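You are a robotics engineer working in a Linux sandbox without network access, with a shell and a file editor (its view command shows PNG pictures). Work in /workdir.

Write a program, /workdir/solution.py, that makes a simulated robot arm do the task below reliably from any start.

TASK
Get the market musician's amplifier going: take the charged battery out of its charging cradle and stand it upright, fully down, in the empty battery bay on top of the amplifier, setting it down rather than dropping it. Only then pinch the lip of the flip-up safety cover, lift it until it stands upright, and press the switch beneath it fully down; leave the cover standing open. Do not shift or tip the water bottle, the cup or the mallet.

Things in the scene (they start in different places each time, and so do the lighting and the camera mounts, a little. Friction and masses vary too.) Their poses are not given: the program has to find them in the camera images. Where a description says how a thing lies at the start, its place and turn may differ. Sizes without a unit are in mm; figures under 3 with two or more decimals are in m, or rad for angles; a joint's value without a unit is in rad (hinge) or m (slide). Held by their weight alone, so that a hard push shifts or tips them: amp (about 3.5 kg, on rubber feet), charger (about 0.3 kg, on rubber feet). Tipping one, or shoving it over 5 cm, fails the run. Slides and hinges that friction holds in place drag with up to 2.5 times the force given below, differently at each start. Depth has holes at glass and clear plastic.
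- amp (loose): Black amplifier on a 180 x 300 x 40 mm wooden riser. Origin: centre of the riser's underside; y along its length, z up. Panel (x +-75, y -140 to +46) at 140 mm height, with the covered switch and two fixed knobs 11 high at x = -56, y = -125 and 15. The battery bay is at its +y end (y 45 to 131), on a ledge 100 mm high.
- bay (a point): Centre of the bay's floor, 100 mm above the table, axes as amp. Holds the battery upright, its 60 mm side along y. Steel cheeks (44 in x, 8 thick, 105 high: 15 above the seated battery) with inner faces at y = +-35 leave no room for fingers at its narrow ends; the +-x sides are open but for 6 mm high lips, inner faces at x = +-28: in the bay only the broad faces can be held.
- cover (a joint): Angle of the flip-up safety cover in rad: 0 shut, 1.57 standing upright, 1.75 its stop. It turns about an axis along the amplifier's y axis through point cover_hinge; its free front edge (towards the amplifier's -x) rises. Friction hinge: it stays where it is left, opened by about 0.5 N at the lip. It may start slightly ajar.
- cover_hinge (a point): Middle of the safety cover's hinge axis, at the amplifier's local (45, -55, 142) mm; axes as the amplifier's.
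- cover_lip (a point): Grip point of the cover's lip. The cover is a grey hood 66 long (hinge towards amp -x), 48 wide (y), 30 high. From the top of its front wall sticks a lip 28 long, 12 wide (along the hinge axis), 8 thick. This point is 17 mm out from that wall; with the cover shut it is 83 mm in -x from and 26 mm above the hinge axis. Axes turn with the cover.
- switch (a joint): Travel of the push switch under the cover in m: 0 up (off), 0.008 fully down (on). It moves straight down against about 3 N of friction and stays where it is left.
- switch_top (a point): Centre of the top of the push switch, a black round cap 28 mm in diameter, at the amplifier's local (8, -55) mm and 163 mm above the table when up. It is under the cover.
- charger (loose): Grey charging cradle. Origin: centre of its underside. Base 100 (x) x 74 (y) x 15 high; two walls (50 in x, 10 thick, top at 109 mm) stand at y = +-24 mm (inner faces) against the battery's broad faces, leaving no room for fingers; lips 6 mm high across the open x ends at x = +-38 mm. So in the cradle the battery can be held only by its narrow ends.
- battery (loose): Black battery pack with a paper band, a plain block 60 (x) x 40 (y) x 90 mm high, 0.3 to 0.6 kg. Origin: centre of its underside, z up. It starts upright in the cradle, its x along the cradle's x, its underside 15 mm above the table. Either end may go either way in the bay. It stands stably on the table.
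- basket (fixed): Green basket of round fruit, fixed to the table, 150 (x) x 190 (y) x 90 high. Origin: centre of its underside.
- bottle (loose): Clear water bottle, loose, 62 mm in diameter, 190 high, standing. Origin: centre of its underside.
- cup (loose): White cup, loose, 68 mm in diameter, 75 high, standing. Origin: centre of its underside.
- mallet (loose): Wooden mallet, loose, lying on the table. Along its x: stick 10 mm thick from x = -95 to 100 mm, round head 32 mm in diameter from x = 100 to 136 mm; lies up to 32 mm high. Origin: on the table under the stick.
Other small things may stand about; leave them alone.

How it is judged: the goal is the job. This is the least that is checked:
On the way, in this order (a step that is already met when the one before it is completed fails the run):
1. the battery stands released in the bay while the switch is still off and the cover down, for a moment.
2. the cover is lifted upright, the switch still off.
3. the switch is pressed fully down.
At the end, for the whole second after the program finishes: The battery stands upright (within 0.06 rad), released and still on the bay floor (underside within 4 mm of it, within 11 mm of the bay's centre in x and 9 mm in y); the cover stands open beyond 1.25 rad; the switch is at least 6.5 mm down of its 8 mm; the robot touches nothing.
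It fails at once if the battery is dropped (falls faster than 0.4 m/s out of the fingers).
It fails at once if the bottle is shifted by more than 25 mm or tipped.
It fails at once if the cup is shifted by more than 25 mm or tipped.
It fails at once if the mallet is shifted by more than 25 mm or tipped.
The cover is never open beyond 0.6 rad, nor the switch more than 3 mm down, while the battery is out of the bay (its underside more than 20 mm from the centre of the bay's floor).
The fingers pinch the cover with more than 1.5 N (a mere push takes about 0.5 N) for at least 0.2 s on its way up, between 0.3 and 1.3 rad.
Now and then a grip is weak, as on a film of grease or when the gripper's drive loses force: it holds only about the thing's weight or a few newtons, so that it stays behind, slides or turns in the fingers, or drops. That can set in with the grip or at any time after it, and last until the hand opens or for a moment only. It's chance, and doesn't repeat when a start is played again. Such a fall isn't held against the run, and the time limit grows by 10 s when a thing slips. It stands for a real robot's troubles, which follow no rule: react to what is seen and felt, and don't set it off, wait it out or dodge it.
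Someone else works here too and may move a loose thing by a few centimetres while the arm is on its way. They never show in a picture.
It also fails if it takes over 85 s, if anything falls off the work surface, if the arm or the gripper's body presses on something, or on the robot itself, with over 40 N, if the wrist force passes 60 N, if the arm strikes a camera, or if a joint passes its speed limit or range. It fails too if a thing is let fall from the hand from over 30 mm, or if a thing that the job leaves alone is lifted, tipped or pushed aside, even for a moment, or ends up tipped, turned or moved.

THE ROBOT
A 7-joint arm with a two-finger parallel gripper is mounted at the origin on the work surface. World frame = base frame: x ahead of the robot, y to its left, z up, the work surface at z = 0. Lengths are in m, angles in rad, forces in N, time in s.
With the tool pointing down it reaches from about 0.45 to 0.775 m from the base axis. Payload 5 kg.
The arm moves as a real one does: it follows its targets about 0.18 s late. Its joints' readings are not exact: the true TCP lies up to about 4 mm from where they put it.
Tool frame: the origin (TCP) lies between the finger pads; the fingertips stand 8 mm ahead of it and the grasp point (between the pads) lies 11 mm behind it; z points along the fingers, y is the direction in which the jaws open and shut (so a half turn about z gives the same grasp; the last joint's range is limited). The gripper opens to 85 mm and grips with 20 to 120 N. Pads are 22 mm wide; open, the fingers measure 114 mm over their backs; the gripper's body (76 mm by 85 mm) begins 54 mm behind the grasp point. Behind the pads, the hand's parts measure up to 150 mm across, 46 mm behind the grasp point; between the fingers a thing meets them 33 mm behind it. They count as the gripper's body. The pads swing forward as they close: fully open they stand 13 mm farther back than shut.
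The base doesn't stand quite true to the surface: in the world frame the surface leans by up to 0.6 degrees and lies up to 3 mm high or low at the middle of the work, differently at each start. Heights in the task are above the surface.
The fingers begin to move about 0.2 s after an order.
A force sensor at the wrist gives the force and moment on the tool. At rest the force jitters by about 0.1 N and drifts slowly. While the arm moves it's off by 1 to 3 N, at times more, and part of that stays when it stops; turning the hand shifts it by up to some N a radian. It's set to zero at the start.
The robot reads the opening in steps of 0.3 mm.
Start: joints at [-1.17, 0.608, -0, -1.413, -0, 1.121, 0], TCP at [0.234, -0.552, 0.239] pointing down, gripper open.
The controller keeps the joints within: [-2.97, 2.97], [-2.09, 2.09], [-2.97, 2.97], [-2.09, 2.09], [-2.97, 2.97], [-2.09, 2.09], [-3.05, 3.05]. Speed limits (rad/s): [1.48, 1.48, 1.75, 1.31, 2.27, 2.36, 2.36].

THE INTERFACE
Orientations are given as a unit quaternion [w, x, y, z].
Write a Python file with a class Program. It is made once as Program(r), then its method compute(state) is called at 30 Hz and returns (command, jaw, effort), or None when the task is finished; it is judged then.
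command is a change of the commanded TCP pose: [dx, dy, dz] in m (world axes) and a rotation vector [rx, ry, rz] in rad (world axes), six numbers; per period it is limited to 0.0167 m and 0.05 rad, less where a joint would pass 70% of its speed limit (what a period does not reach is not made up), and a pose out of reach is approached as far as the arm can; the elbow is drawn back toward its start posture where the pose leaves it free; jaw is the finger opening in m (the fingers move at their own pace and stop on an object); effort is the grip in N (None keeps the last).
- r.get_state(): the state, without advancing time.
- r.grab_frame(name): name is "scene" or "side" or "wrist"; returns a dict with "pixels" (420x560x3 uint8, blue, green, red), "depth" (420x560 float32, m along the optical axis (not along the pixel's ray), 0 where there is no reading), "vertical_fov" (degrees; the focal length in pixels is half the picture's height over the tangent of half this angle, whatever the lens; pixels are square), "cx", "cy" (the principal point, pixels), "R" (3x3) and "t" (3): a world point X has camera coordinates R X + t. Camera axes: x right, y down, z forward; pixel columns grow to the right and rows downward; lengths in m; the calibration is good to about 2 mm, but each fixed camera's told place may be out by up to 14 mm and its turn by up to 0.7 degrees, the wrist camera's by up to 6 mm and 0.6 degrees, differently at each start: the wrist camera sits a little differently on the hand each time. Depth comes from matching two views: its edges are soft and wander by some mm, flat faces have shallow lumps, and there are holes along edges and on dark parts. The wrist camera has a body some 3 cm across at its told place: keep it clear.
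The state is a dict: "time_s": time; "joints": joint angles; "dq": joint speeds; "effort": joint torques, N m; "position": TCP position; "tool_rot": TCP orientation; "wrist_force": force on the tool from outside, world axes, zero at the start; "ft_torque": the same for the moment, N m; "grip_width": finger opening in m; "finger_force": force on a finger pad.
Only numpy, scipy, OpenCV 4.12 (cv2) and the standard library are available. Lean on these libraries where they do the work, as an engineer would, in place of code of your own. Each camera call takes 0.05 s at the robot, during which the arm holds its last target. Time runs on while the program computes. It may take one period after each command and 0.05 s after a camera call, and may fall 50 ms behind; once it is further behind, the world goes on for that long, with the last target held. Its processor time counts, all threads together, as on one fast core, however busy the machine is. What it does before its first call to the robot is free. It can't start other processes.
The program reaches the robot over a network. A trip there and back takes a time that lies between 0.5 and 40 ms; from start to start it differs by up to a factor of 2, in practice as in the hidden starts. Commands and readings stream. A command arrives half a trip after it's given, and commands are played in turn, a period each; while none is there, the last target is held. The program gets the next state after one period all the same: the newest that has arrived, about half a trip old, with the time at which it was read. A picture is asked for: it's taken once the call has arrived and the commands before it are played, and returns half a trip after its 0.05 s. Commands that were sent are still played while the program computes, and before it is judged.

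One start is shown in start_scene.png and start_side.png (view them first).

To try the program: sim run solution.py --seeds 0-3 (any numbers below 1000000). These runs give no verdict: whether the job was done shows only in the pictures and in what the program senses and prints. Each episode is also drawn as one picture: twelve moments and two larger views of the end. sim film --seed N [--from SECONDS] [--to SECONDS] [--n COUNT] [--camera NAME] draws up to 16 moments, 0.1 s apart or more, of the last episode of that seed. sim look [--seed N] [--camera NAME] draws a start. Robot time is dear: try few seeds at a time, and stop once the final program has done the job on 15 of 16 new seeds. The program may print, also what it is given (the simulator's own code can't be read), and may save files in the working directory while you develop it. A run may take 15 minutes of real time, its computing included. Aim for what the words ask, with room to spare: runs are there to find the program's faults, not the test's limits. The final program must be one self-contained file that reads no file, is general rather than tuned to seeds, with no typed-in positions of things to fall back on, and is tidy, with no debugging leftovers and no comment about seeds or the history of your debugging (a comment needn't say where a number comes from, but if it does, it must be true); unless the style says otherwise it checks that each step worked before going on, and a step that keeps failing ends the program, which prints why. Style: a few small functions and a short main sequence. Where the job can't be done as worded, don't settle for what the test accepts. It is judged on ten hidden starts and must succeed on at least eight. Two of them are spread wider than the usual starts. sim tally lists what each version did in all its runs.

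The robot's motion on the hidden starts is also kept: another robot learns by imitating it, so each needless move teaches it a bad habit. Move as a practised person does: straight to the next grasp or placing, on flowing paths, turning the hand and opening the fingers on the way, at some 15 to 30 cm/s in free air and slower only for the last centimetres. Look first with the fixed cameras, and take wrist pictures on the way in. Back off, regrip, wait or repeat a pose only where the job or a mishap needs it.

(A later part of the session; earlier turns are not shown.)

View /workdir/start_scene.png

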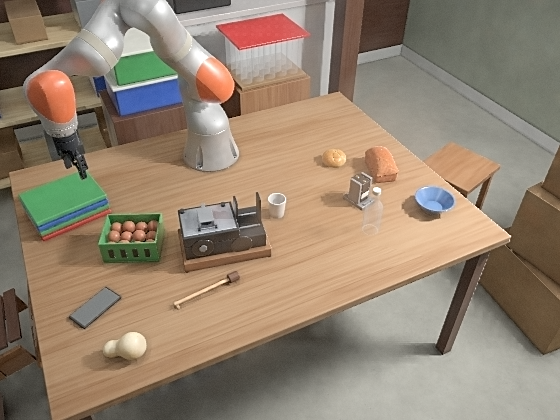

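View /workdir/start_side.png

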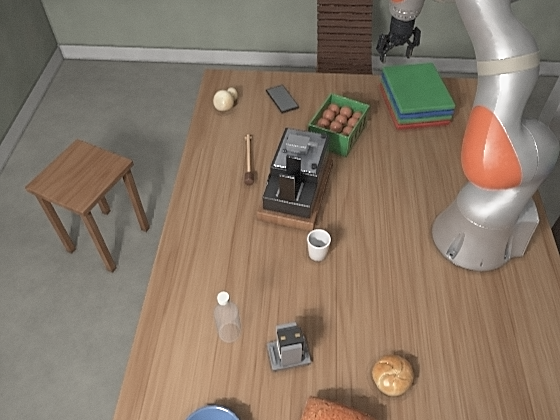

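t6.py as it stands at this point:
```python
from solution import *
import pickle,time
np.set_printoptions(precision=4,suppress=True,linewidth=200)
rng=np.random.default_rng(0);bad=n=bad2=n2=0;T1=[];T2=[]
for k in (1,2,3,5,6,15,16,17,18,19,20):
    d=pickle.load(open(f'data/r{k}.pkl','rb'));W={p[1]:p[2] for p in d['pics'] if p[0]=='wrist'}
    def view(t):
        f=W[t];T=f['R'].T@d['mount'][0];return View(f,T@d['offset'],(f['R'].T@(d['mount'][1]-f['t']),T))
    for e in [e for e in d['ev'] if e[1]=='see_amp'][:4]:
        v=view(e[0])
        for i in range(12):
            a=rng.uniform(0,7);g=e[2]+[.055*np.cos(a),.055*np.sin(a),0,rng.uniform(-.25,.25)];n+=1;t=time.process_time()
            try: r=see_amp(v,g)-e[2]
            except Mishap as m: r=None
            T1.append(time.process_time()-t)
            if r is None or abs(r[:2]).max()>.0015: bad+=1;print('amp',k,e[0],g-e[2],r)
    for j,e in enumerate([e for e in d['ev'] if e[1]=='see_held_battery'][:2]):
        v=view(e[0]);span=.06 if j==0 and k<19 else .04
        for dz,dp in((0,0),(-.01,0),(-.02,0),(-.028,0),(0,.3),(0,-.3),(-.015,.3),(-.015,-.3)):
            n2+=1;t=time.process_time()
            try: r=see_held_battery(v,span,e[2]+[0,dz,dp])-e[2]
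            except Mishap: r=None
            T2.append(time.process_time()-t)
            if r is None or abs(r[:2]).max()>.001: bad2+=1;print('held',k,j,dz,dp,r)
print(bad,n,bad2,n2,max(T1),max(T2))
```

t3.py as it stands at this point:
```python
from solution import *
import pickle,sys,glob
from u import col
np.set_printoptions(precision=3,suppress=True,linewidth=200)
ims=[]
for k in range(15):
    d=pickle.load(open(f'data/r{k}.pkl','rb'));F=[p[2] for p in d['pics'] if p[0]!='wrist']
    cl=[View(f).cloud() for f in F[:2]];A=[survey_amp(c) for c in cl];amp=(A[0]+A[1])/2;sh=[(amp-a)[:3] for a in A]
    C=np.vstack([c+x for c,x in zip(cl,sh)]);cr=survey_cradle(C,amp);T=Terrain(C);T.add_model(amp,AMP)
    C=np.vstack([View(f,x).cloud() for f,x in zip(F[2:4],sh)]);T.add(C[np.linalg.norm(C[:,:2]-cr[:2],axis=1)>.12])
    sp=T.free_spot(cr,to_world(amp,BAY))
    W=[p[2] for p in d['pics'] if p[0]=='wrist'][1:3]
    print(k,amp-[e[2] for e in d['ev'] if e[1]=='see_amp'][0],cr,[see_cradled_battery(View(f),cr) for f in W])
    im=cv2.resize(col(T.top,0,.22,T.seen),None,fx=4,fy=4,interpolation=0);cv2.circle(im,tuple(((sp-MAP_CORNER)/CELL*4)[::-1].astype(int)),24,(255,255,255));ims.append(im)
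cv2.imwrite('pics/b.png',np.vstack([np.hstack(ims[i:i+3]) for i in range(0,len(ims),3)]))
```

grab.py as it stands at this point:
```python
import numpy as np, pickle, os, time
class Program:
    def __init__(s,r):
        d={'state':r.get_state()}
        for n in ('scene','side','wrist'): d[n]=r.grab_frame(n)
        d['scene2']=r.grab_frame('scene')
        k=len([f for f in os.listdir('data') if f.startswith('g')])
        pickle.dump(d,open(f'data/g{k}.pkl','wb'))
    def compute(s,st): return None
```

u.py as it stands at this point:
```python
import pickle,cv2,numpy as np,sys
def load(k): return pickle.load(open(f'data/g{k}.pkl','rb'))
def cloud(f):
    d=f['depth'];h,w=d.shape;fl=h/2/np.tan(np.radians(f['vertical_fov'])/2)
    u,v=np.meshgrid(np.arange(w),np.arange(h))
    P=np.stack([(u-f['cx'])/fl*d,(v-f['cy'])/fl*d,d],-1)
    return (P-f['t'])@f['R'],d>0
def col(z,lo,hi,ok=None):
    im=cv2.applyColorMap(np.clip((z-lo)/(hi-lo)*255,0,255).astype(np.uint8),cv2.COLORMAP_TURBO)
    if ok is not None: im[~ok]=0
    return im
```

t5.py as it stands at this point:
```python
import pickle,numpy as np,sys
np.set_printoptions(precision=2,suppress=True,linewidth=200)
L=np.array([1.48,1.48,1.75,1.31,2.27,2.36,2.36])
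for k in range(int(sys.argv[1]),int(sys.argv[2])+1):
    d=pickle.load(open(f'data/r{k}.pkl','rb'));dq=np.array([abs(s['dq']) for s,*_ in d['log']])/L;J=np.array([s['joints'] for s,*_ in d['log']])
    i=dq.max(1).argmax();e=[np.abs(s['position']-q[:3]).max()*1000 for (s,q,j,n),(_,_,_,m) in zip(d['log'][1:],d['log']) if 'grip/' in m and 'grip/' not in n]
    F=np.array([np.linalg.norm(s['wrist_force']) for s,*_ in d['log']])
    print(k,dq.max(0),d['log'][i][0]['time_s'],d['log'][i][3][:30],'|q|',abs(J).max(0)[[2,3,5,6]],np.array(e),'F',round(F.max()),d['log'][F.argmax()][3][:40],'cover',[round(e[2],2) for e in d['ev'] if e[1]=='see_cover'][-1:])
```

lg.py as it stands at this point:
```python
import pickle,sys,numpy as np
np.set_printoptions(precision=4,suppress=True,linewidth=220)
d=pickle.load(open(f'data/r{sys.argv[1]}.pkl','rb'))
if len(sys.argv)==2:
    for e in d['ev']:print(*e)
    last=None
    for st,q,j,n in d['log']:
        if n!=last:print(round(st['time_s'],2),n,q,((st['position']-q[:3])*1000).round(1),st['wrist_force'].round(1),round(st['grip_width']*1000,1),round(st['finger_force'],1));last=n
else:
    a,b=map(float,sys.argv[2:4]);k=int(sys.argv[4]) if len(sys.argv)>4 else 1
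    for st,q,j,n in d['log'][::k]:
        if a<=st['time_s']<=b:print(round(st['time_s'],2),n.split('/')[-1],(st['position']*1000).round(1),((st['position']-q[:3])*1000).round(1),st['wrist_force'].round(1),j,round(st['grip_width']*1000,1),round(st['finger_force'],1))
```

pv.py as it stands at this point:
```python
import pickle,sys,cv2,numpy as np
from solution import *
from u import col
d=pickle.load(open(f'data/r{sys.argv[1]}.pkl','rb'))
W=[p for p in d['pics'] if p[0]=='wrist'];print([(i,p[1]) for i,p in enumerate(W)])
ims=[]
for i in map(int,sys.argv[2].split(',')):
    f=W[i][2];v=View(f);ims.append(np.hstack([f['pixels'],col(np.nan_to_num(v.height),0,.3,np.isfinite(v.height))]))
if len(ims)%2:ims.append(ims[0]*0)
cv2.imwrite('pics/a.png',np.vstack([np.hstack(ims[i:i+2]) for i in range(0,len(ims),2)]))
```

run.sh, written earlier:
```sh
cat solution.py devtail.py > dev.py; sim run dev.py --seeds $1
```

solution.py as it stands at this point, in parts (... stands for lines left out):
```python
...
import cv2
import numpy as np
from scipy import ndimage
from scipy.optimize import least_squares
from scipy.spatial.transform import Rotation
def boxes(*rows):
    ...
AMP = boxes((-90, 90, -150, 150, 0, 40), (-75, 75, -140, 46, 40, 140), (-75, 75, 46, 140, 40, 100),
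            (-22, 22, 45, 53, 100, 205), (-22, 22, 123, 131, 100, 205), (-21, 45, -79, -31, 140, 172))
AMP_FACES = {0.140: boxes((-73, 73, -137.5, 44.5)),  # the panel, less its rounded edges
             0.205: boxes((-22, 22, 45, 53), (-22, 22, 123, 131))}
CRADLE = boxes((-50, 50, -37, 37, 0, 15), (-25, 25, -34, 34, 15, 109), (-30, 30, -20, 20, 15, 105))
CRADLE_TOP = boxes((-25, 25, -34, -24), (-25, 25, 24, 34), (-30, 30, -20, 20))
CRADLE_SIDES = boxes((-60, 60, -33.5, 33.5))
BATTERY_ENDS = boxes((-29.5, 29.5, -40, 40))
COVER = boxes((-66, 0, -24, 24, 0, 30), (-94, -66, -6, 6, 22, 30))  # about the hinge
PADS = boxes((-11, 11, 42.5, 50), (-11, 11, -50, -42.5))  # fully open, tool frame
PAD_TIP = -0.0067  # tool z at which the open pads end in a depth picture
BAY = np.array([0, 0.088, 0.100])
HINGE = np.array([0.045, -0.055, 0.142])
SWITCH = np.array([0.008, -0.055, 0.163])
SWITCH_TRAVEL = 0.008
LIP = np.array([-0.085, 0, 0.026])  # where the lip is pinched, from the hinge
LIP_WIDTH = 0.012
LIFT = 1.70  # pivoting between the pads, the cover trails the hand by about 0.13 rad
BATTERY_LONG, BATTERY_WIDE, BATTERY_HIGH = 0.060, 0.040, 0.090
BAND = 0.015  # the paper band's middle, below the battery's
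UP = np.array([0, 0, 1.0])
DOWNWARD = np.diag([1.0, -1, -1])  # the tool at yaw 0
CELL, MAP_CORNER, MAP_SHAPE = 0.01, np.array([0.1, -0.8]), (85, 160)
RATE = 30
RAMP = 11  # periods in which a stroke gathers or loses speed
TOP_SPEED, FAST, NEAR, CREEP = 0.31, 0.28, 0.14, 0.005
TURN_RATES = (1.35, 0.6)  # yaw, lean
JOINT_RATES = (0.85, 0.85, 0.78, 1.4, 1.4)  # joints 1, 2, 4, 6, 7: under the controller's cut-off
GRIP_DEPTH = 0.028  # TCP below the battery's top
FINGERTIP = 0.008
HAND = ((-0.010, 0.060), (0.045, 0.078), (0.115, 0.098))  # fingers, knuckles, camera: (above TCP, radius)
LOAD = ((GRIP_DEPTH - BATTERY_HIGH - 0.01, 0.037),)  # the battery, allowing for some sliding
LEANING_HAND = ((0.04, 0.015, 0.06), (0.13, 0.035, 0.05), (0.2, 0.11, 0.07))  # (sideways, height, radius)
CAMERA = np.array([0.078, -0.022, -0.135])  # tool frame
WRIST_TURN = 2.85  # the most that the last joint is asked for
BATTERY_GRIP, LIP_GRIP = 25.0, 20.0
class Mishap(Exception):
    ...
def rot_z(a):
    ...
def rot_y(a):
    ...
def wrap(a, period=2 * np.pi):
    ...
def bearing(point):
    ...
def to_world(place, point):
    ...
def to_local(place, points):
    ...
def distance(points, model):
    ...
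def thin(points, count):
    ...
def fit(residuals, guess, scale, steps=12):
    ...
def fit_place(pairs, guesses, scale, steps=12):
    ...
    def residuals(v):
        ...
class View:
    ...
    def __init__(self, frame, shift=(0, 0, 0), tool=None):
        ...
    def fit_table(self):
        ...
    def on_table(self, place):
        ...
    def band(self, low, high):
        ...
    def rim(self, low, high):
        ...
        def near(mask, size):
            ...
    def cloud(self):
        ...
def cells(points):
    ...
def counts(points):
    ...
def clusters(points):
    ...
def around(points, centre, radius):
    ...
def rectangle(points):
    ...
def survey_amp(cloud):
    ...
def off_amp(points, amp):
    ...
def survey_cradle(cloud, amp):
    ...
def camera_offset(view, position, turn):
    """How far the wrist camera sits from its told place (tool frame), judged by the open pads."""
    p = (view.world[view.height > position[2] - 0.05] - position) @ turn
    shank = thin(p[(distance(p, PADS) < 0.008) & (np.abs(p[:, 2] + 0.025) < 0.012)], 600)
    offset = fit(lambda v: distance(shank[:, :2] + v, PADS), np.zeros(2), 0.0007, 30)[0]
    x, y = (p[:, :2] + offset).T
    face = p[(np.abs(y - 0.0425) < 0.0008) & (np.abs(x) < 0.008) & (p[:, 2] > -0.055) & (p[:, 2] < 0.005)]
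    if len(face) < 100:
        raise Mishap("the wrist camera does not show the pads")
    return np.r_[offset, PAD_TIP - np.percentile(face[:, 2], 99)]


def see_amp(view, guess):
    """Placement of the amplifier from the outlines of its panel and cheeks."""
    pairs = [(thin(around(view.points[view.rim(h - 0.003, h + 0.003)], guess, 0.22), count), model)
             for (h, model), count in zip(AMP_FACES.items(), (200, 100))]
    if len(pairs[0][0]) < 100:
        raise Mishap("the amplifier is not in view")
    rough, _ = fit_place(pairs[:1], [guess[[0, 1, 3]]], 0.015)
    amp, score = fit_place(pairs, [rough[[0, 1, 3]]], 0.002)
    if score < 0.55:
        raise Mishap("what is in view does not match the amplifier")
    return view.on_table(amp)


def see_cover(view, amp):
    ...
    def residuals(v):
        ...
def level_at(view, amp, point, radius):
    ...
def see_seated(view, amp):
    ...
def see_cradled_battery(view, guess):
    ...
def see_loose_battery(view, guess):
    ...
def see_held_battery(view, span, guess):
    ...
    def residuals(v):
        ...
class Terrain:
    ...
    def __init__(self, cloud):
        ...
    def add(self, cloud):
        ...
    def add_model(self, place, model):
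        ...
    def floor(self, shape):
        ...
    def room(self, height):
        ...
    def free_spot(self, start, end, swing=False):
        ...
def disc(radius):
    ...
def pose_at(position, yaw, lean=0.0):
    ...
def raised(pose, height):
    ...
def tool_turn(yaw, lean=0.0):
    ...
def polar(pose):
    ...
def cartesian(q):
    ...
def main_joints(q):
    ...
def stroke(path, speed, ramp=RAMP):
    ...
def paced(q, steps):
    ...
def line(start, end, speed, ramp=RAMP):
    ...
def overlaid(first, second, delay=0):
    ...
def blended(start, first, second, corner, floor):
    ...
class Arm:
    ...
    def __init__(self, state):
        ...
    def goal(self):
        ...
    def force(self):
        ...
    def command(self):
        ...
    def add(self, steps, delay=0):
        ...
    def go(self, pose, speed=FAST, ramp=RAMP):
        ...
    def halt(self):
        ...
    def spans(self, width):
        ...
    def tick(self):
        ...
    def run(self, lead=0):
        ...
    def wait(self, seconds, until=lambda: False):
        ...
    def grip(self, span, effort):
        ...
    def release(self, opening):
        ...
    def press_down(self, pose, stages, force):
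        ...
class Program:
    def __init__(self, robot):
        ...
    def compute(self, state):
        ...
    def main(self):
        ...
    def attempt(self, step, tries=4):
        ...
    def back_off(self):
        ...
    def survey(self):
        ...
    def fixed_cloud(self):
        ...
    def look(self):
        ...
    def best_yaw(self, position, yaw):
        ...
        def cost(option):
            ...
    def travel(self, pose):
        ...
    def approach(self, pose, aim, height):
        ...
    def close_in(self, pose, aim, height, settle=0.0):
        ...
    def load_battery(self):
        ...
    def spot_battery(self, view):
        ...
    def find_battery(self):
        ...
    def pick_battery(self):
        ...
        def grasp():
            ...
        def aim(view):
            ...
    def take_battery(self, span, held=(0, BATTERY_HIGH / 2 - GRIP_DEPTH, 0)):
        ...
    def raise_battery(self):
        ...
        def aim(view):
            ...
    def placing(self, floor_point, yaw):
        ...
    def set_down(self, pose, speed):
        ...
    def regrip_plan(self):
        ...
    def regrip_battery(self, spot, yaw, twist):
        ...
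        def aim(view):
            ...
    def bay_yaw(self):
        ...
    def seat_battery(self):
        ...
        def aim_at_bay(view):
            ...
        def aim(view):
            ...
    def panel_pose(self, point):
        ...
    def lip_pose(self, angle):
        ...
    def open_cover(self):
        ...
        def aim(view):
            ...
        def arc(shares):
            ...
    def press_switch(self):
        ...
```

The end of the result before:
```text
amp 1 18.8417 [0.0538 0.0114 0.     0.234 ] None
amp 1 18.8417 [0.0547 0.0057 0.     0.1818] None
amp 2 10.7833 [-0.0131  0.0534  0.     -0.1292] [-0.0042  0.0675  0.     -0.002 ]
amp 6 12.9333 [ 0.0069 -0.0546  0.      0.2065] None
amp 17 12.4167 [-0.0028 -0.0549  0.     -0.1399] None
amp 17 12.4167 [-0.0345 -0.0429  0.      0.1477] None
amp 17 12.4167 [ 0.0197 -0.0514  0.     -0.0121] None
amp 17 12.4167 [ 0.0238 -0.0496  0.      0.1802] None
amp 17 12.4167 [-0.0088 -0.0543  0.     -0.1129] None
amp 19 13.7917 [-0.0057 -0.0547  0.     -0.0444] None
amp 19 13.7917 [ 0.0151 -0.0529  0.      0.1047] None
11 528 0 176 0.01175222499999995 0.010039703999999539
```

```bash
cd /workdir; python3 - <<'E'
s=open('solution.py').read()
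a="    rough, _ = fit_place(pairs[:1], [guess[[0, 1, 3]]], 0.015)\n"
assert a in s
s=s.replace(a,'''    guesses = guess[[0, 1, 3]] + 0.04 * np.array([[0, 0, 0], [1, 0, 0], [-1, 0, 0], [0, 1, 0], [0, -1, 0]])
    rough, _ = fit_place(pairs[:1], guesses, 0.012, 10)
''')
open('solution.py','w').write(s)
E
OMP_NUM_THREADS=1 python3 t6.py | tail; sed -i 's/sp-MAP/sp[:2]-MAP/' t3.py; python3 t3.py | cut -c1-70; bash run.sh 100-107
```

```text
0 528 0 176 0.02281757899999981 0.010007243000000443
0 [-0.012  0.008 -0.008 -0.016] [ 0.591 -0.382  0.    -0.344] [array([
1 [-0.006 -0.005 -0.002 -0.026] [ 0.476  0.415  0.    -0.027] [array([
2 [ 0.01  -0.025 -0.001 -0.005] [ 0.533 -0.426  0.    -0.019] [array([
3 [-0.007 -0.003  0.003  0.004] [0.401 0.4   0.    2.707] [array([0.41
4 [ 0.008  0.015  0.002 -0.002] [ 0.463 -0.316  0.     2.656] [array([
5 [-0.005  0.01  -0.005 -0.013] [ 0.431 -0.369  0.    -0.123] [array([
6 [-0.003  0.003 -0.005 -0.028] [0.643 0.301 0.    0.003] [array([ 0.6
7 [ 0.008  0.015 -0.002 -0.005] [ 0.463 -0.316  0.     2.656] [array([
8 [-0.004  0.013 -0.003 -0.013] [0.42  0.28  0.    2.432] [array([0.42
9 [-0.011 -0.001 -0.006 -0.016] [ 0.609 -0.342  0.    -0.117] [array([
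10 [ 0.001 -0.012 -0.002 -0.005] [0.512 0.373 0.    0.277] [array([ 0.
11 [-0.002  0.019 -0.005 -0.022] [ 0.402 -0.378  0.    -0.147] [array(
12 [ 0.002  0.005 -0.004 -0.002] [ 0.429 -0.29   0.     2.508] [array(
13 [ 0.009  0.031 -0.003 -0.016] [ 0.567 -0.35   0.     2.288] [array(
14 [-0.001 -0.008 -0.001 -0.021] [ 0.361  0.409  0.    -0.458] [array(
seed 100: ran (26.87 s, 0.11 s of it while the program computed)
  peaks (forces smoothed over 0.04 s; joint_speed as a share of its limit): {'wrist_N': 18.47, 'joint_speed': 0.59}
  printed:
    The battery is in the bay, the cover open and the switch down.
    log 24
seed 101: ran (24.93 s, 0.11 s of it while the program computed)
  peaks (forces smoothed over 0.04 s; joint_speed as a share of its limit): {'wrist_N': 16.18, 'joint_speed': 0.56}
  printed:
    The battery is in the bay, the cover open and the switch down.
    log 22
seed 102: ran (24.42 s, 0.1 s of it while the program computed)
  peaks (forces smoothed over 0.04 s; joint_speed as a share of its limit): {'wrist_N': 18.5, 'joint_speed': 0.57}
  printed:
    The battery is in the bay, the cover open and the switch down.
    log 21
seed 103: ran (26.48 s, 0.11 s of it while the program computed)
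  peaks (forces smoothed over 0.04 s; joint_speed as a share of its limit): {'wrist_N': 17.01, 'joint_speed': 0.56}; upsets: ['amp was moved 18 mm at 2.5 s']
  printed:
    The battery is in the bay, the cover open and the switch down.
    log 23
seed 104: ran (26.5 s, 0.15 s of it while the program computed)
  peaks (forces smoothed over 0.04 s; joint_speed as a share of its limit): {'wrist_N': 17.88, 'joint_speed': 0.55}
  printed:
    The battery is in the bay, the cover open and the switch down.
    log 25
seed 105: stopped at 0.28 s: the program stopped with an error, or used up its computing time (0.28 s, 0.1 s of it while the program computed)
  peaks (forces smoothed over 0.04 s; joint_speed as a share of its limit): {'wrist_N': 0.03, 'joint_speed': 0.0}
  printed:
    Traceback (most recent call last):
      File "/workdir/dev.py", line 930, in compute
        pickle.dump(dict(log=s.log,pics=s.pics,ev=_ev,mount=s.mount,offset=s.offset,top=s.terrain.top),open(f'data/r{k}.pkl','wb')); print('log',k)
                                                                           ^^^^^^^^
    AttributeError: 'Program' object has no attribute 'offset'
    Giving up: the wrist camera does not show the pads
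seed 106: ran (26.32 s, 0.09 s of it while the program computed)
  peaks (forces smoothed over 0.04 s; joint_speed as a share of its limit): {'wrist_N': 20.18, 'joint_speed': 0.59}
  printed:
    The battery is in the bay, the cover open and the switch down.
    log 26
seed 107: ran (24.82 s, 0.12 s of it while the program computed)
  peaks (forces smoothed over 0.04 s; joint_speed as a share of its limit): {'wrist_N': 17.55, 'joint_speed': 0.59}
  printed:
    The battery is in the bay, the cover open and the switch down.
    log 27
seed 100 drawn, picture: /workdir/pics/film_44_100.png
seed 101 drawn, picture: /workdir/pics/film_44_101.png
seed 102 drawn, picture: /workdir/pics/film_44_102.png
seed 103 drawn, picture: /workdir/pics/film_44_103.png
seed 104 drawn, picture: /workdir/pics/film_44_104.png
seed 106 drawn, picture: /workdir/pics/film_44_106.png
seed 107 drawn, picture: /workdir/pics/film_44_107.png
8 run
```

```bash
cd /workdir; sim run grab.py --seeds 105 | head -1; cat > t7.py <<'E'
from solution import *
from u import load,col
d=load(12);f=d['wrist'];s=d['state'];T=Rotation.from_quat(s['tool_rot'],scalar_first=True).as_matrix();v=View(f)
p=(v.world[v.height>s['position'][2]-.05]-s['position'])@T;print(v.plane,len(p))
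shank = thin(p[(distance(p, PADS) < 0.008) & (np.abs(p[:, 2] + 0.025) < 0.012)], 600)
print(fit(lambda v: distance(shank[:, :2] + v, PADS), np.zeros(2), 0.0007, 30))
im=np.zeros((420,1120,3),np.uint8)
for q in shank: cv2.circle(im,(int(560+q[1]*8000),int(210+q[0]*8000)),1,(255,255,255))
for y in(-1,1):cv2.rectangle(im,(560+y*340,122),(560+y*400,298),(0,255,0))
cv2.imwrite('pics/a.png',np.vstack([np.hstack([f['pixels'],col(f['depth'],0,.5,f['depth']>0)]),im]))
E
python3 t7.py
```

View /workdir/pics/a.png

```text
seed 105: ran (1.55 s)
[-0.00381522 -0.00820192  0.00439311] 28344
(array([-0.00195777,  0.00136301]), np.float64(0.5114386309827542))
```

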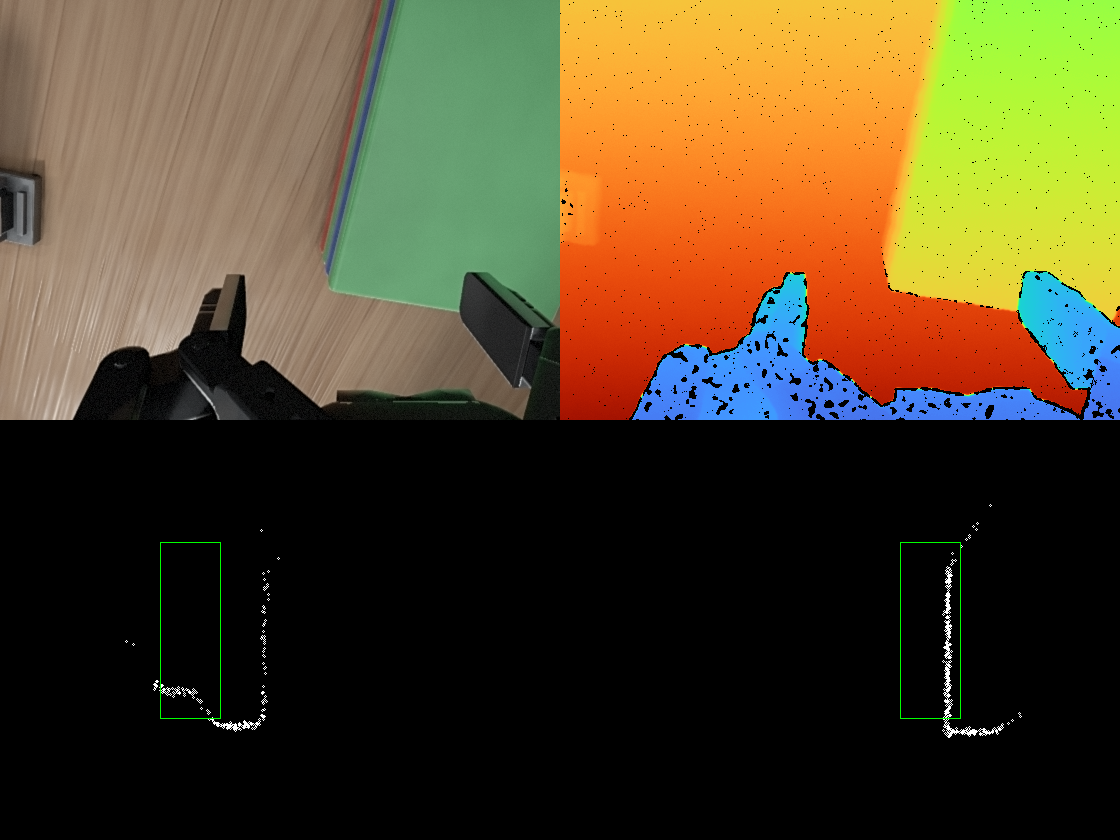

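```bash
cd /workdir; python3 - <<'E'
s=open('solution.py').read()
i=s.index("    shank = thin");j=s.index("    x, y = (p[:, :2] + offset).T")
s=s[:i]+'''    shank = thin(p[(distance(p, PADS) < 0.012) & (np.abs(p[:, 2] + 0.025) < 0.010)], 500)[:, :2]

    def residuals(v):
        return distance(shank + v, PADS)
    grid = np.mgrid[-0.009:0.009:13j, -0.009:0.009:13j].reshape(2, -1).T
    start = min(grid, key=lambda v: np.minimum(np.abs(residuals(v)), 0.002).sum())
    offset = fit(residuals, start, 0.0007, 30)[0]
'''+s[j:]
open('solution.py','w').write(s)
E
cat > t8.py <<'E'
from solution import *
import pickle,time
from u import load
np.set_printoptions(precision=1,suppress=True);rng=np.random.default_rng(1)
D=[(load(k)['wrist'],load(k)['state'],None) for k in range(13)]
for k in range(21,28):
    d=pickle.load(open(f'data/r{k}.pkl','rb'));D.append(([p[2] for p in d['pics'] if p[0]=='wrist'][0],d['log'][0][0],d['offset']))
for f,s,old in D:
    T=Rotation.from_quat(s['tool_rot'],scalar_first=True).as_matrix();t=time.process_time();o=camera_offset(View(f),s['position'],T);t=time.process_time()-t;E=[]
    for i in range(25):
        w=rng.uniform(-.008,.008,3);E.append(camera_offset(View(f,T@(o-w)),s['position'],T)-w)
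    print(o*1000,None if old is None else old*1000,abs(np.array(E)).max(0)*1000,round(t,3))
E
OMP_NUM_THREADS=1 python3 t8.py; python3 t5.py 21 27
```

```text
[ 3.  -2.6  1.5] None [0.  0.1 0.3] 0.035
[-0.4 -1.   2.2] None [0.1 0.1 0.1] 0.037
[ 4.5 -1.5  0.6] None [0.2 0.1 0.1] 0.033
[2.  3.4 1.1] None [0.1 0.1 0.2] 0.033
[-1.1 -0.7 -4.3] None [0.1 0.1 0.1] 0.037
[-3.7 -2.3 -2.2] None [0.1 0.  0.2] 0.041
[-0.   1.   1.4] None [0.1 0.1 0. ] 0.035
[1.6 1.6 2.1] None [0.1 0.1 0. ] 0.035
[ 0.1 -2.7  5.1] None [0.1 0.1 0.4] 0.034
[ 0.  -3.1  1.8] None [0.2 0.1 0.1] 0.034
[ 3.6  2.9 -3.4] None [0.1 0.1 0. ] 0.035
[ 4.5 -1.9 -0.4] None [0.1 0.1 0.1] 0.035
[-1.4 -5.9  0.2] None [0.1 0.  0.1] 0.038
[-2.   0.1 -4.4] [-2.   0.1 -4.3] [0.1 0.1 0. ] 0.038
[ 2.2 -1.   2.8] [ 2.2 -1.   2.8] [0.  0.1 0.1] 0.035
[ 2.4 -3.2  0.7] [ 2.5 -3.2  0.8] [0.1 0.1 0.1] 0.033
[ 3.8 -0.   1.9] [3.8 0.  1.9] [0.1 0.1 0.3] 0.031
[2.8 1.  3.1] [2.8 1.  3.1] [0.2 0.  0.1] 0.032
[-0.2 -1.8  1.5] [-0.2 -1.8  1.5] [0.1 0.1 0. ] 0.035
[ 0.4 -2.4 -2.8] [ 0.4 -2.4 -2.8] [0.1 0.1 0.2] 0.035
21 [0.38 0.3  0.18 0.37 0.17 0.27 0.57] 15.9667 open_cover/approach/run/tick |q| [0.29 1.91 1.22 1.82] [0.22 0.1  0.23] F 22 load_battery/seat_battery/approach/run/t cover [np.float64(1.56)]
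22 [0.37 0.28 0.18 0.44 0.16 0.28 0.56] 16.3583 open_cover/approach/run/tick |q| [0.29 1.86 1.25 1.66] [0.25 0.09 0.31] F 19 load_battery/regrip_battery/release/wait cover [np.float64(1.58)]
23 [0.28 0.4  0.17 0.42 0.13 0.23 0.56] 17.6583 open_cover/approach/run/tick |q| [0.48 1.8  1.37 1.23] [0.19 0.12 0.33] F 18 press_switch/wait/tick cover [np.float64(1.57)]
24 [0.29 0.28 0.17 0.59 0.14 0.3  0.55] 7.425 load_battery/regrip_battery/ap |q| [0.45 1.79 1.43 1.78] [0.18 0.06 0.4 ] F 21 load_battery/regrip_battery/release/wait cover [np.float64(1.58)]
25 [0.3  0.26 0.18 0.46 0.13 0.27 0.55] 18.125 open_cover/approach/run/tick |q| [0.42 1.6  1.36 1.82] [0.21 0.02 0.31] F 20 press_switch/wait/tick cover [np.float64(1.58)]
26 [0.29 0.28 0.17 0.59 0.14 0.3  0.55] 7.55 load_battery/regrip_battery/ap |q| [0.35 1.81 1.43 1.66] [0.3  0.04 0.09] F 24 load_battery/regrip_battery/release/wait cover [np.float64(1.55)]
27 [0.39 0.3  0.17 0.59 0.15 0.3  0.57] 5.3917 load_battery/regrip_battery/ap |q| [0.28 1.77 1.22 1.64] [0.21 0.12 0.1 ] F 19 load_battery/regrip_battery/release/wait cover [np.float64(1.56)]
```

```bash
cd /workdir; cat > t9.py <<'E'
import pickle,numpy as np,cv2
im=np.full((900,1800,3),255,np.uint8)
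for r,k in enumerate((21,24,27)):
    L=pickle.load(open(f'data/r{k}.pkl','rb'))['log'];t=np.array([s['time_s'] for s,*_ in L]);P=np.array([s['position'] for s,*_ in L]);v=np.linalg.norm(np.diff(P,axis=0),axis=1)/np.maximum(np.diff(t),1e-3)
    for y,c in((v*700,(0,0,255)),(P[1:,2]*700,(255,0,0)),(np.array([s['grip_width'] for s,*_ in L[1:]])*1000,(0,150,0)),(np.array([abs(s['dq'][6]) for s,*_ in L[1:]])*100,(150,150,150))):
        cv2.polylines(im,[np.c_[t[1:]*68,290+300*r-y].astype(np.int32)],False,c)
cv2.imwrite('pics/a.png',im)
E
python3 t9.py
sed -i "s/'regrip_battery\/approach' in n and .*: s.left=3/'seat_battery\/approach' in n and st['position'][2]>0.15: s.left=3/" inj.py; cat solution.py devtail.py inj.py > devi.py; sim run devi.py --seeds 105,101,102
```

View /workdir/pics/a.png

```text
seed 105: ran (21.33 s, 0.09 s of it while the program computed)
  peaks (forces smoothed over 0.04 s; joint_speed as a share of its limit): {'wrist_N': 20.35, 'joint_speed': 0.59}
  printed:
    load_battery: the grip was lost
    load_battery: the battery is not in view
    load_battery: the battery is not in view
    load_battery: the battery is not in view
    Giving up: load_battery failed 4 times
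    log 30
seed 101: ran (15.42 s, 0.09 s of it while the program computed)
  peaks (forces smoothed over 0.04 s; joint_speed as a share of its limit): {'wrist_N': 17.56, 'joint_speed': 0.47}
  printed:
    load_battery: the grip was lost
    load_battery: the battery is out of reach
    load_battery: the battery is out of reach
    load_battery: the battery is out of reach
    Giving up: load_battery failed 4 times
    log 29
seed 102: ran (15.13 s, 0.1 s of it while the program computed)
  peaks (forces smoothed over 0.04 s; joint_speed as a share of its limit): {'wrist_N': 24.06, 'joint_speed': 0.45}
  printed:
    load_battery: the grip was lost
    load_battery: the battery is out of reach
    load_battery: the battery is out of reach
    load_battery: the battery is out of reach
    Giving up: load_battery failed 4 times
    log 28
seed 101 drawn, picture: /workdir/pics/film_48_101.png
seed 102 drawn, picture: /workdir/pics/film_48_102.png
seed 105 drawn, picture: /workdir/pics/film_48_105.png
3 run
```

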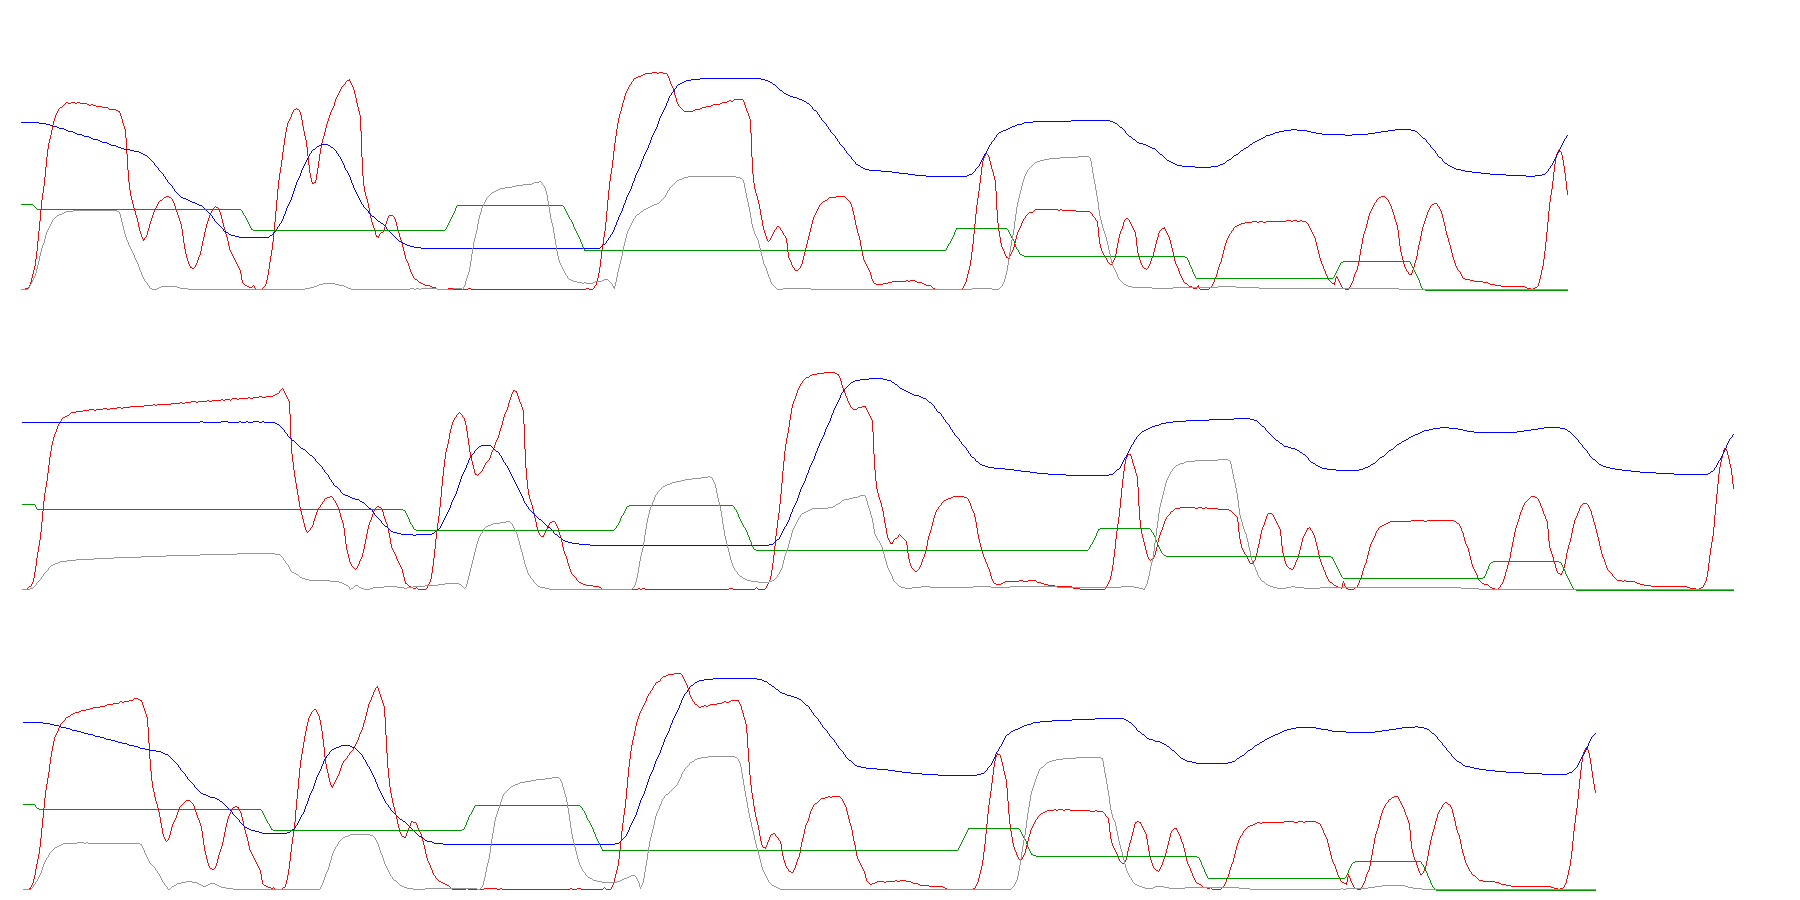

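```bash
cd /workdir; for k in 28 29 30; do python3 lg.py $k | grep -E "loose|back_off|find|seat_b"; done; python3 pv.py 28 4; cp pics/a.png pics/a1.png; python3 pv.py 29 4; cp pics/a.png pics/a2.png;python3 pv.py 30 4,5,6,7; python3 -c "
import cv2,numpy as np
a=[cv2.imread('pics/'+n+'.png') for n in('a1','a2','a')]
cv2.imwrite('pics/a.png',np.vstack([np.hstack([a[0][:,:1120],a[1][:,:1120]]),a[2]]))"
```

View /workdir/pics/a.png

```text
11.6917 see_loose_battery (array([ 0.3262, -0.1926, -0.0028,  2.1728]), 0.06) 0.008
8.63 load_battery/seat_battery/approach/run/tick [ 0.325  -0.345   0.0589 -0.3883  0.    ] [-0.   0.  -0.1] [-1.1  3.9 25. ] 39.9 22.8
9.57 back_off/wait/tick [ 0.4137 -0.2778  0.2471 -0.7285  0.    ] [-22.  -20.7 -42.1] [0.8 0.2 0.4] 42.2 0.0
9.7 back_off/release/wait/tick [ 0.3917 -0.2984  0.2471 -0.7285  0.    ] [ 15.7  13.8 -14.8] [3.9 3.2 2.5] 47.5 0.0
10.23 back_off/wait/tick [ 0.3917 -0.2984  0.2471 -0.7285  0.    ] [ 0.2  0.1 -0.1] [-0.1  0.3 -0.1] 63.1 0.0
10.67 load_battery/find_battery/run/tick [ 0.3917 -0.2983  0.2571 -0.7285  0.    ] [ 0.  -0.1 -3.5] [-0.2  0.1  0.2] 67.6 0.0
11.69 back_off/wait/tick [ 0.3304 -0.1957  0.28   -0.7285  0.    ] [ 4.2 -5.6 -2.1] [-1.2  1.6  0.3] 67.6 0.0
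11.89 back_off/release/wait/tick [ 0.3346 -0.2013  0.28   -0.7285  0.    ] [-5.2  6.9 -0.2] [-0.7  1.1 -0.2] 67.6 0.0
12.26 back_off/wait/tick [ 0.3346 -0.2013  0.28   -0.7285  0.    ] [-0.2  0.2 -0.1] [-0.1 -0.1  0. ] 80.4 0.0
11.975 see_loose_battery (array([ 0.3325, -0.1478, -0.0025,  4.499 ]), 0.09) 0.01
8.84 load_battery/seat_battery/approach/run/tick [ 0.375  -0.315   0.0608 -0.162   0.    ] [ 0.1 -0.1  0. ] [-2.3  0.2  8.2] 39.9 25.6
9.78 back_off/wait/tick [ 0.4609 -0.238   0.2515 -0.5433  0.    ] [-20.7 -23.  -44.7] [-0.1 -1.3  1. ] 41.0 0.0
9.91 back_off/release/wait/tick [ 0.4401 -0.261   0.2515 -0.5433  0.    ] [ 15.1  15.7 -16.3] [3.  3.1 3.6] 48.7 0.0
10.44 back_off/wait/tick [ 0.4401 -0.261   0.2515 -0.5433  0.    ] [ 0.2  0.2 -0.1] [-0.6 -0.5  0.1] 62.0 0.0
10.88 load_battery/find_battery/run/tick [ 0.4401 -0.2609  0.2615 -0.5433  0.    ] [ 0.1 -0.1 -3.7] [-0.6 -0.4  0.1] 68.8 0.0
11.97 back_off/wait/tick [ 0.3479 -0.1525  0.28   -0.5433  0.    ] [ 5.8 -5.4 -1.4] [-2.   0.8  0.3] 68.8 0.0
12.18 back_off/release/wait/tick [ 0.3537 -0.158   0.28   -0.5433  0.    ] [-7.6  7.1 -0.1] [-1.7  0.6  0.1] 68.8 0.0
12.54 back_off/wait/tick [ 0.3537 -0.158   0.28   -0.5433  0.    ] [-0.3  0.2 -0.1] [-0.7 -0.4 -0.2] 79.5 0.0
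10.4917 see_loose_battery (array([ 0.4976, -0.2098,  0.0057,  5.6806]), 0.09) 0.012
10.9833 see_loose_battery (array([ 0.4897, -0.213 ,  0.0056,  5.6815]), 0.09) 0.011
13.9333 see_loose_battery (array([ 0.4976, -0.2104,  0.0056,  2.5424]), 0.09) 0.012
14.4667 see_loose_battery (array([ 0.4893, -0.2105,  0.0055,  2.5367]), 0.09) 0.011
17.425 see_loose_battery (array([ 0.4981, -0.2103,  0.0056,  2.5361]), 0.09) 0.012
17.9583 see_loose_battery (array([ 0.4977, -0.2107,  0.0055,  2.5349]), 0.09) 0.015
8.49 load_battery/seat_battery/approach/run/tick [ 0.435  -0.265   0.0678 -0.2756  0.    ] [-0.   0.  -0.1] [-4.3 -2.2 23.7] 39.9 21.7
9.39 back_off/wait/tick [ 0.4893 -0.1985  0.251  -0.6154  0.    ] [-17.2 -24.7 -41.8] [0.9 0.1 0.8] 42.2 0.0
9.53 back_off/release/wait/tick [ 0.472  -0.2232  0.251  -0.6154  0.    ] [ 12.5  16.7 -14.7] [2.3 3.1 2.2] 47.5 0.0
10.06 back_off/wait/tick [ 0.472  -0.2232  0.251  -0.6154  0.    ] [ 0.1  0.2 -0.1] [-0.4  0.3 -0.1] 63.1 0.0
11.82 back_off/wait/tick [ 0.4975 -0.2101  0.126  -0.6017  0.    ] [0.1 0.  7.6] [-0.4  0.6 -0.9] 60.0 0.0
12.01 back_off/release/wait/tick [ 0.4976 -0.2101  0.1336 -0.6017  0.    ] [-0.4  0.1 -9. ] [-0.4  0.6 -1.6] 60.0 0.0
12.34 back_off/wait/tick [ 0.4976 -0.2101  0.1336 -0.6017  0.    ] [ 0.  -0.  -0.5] [-0.2 -0.   0.1] 76.1 0.0
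13.04 load_battery/find_battery/run/tick [ 0.4976 -0.2101  0.1814 -0.6017  0.    ] [ 0.2 -0.1 -7.2] [-0.7  0.1  0.6] 80.1 0.0
15.3 back_off/wait/tick [ 0.4975 -0.2106  0.1259 -0.6048  0.    ] [ 0.1 -0.   7.6] [-0.7  0.1 -0.1] 60.0 0.0
15.5 back_off/release/wait/tick [ 0.4976 -0.2106  0.1335 -0.6048  0.    ] [-0.4  0.1 -9.3] [-0.5  0.  -1.3] 60.0 0.0
15.83 back_off/wait/tick [ 0.4976 -0.2106  0.1336 -0.6048  0.    ] [ 0.  -0.  -0.5] [-0.7 -0.2  0. ] 76.1 0.0
16.53 load_battery/find_battery/run/tick [ 0.4976 -0.2106  0.1814 -0.6048  0.    ] [ 0.2 -0.1 -7.2] [-0.3  0.5  0.8] 80.1 0.0
18.79 back_off/wait/tick [ 0.4978 -0.2106  0.126  -0.6067  0.    ] [0.1 0.  7.6] [-0.7  0.3 -0.1] 60.0 0.0
18.99 back_off/release/wait/tick [ 0.4979 -0.2106  0.1335 -0.6067  0.    ] [-0.4  0.1 -9.3] [-0.7  0.2 -1.3] 60.0 0.0
19.32 back_off/wait/tick [ 0.4979 -0.2106  0.1336 -0.6067  0.    ] [ 0.  -0.  -0.5] [-0.1 -0.  -0.1] 76.1 0.0
[(0, 0.0), (1, 1.75), (2, 2.5833), (3, 5.2), (4, 10.6667), (5, 11.6917)]
[(0, 0.0), (1, 1.9083), (2, 2.7417), (3, 5.3083), (4, 10.875), (5, 11.975)]
[(0, 0.0), (1, 1.6417), (2, 2.4417), (3, 5.125), (4, 10.4917), (5, 10.9833), (6, 11.8167), (7, 13.0417), (8, 13.9333), (9, 14.4667), (10, 15.3), (11, 16.5333), (12, 17.425), (13, 17.9583), (14, 18.7917)]
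```

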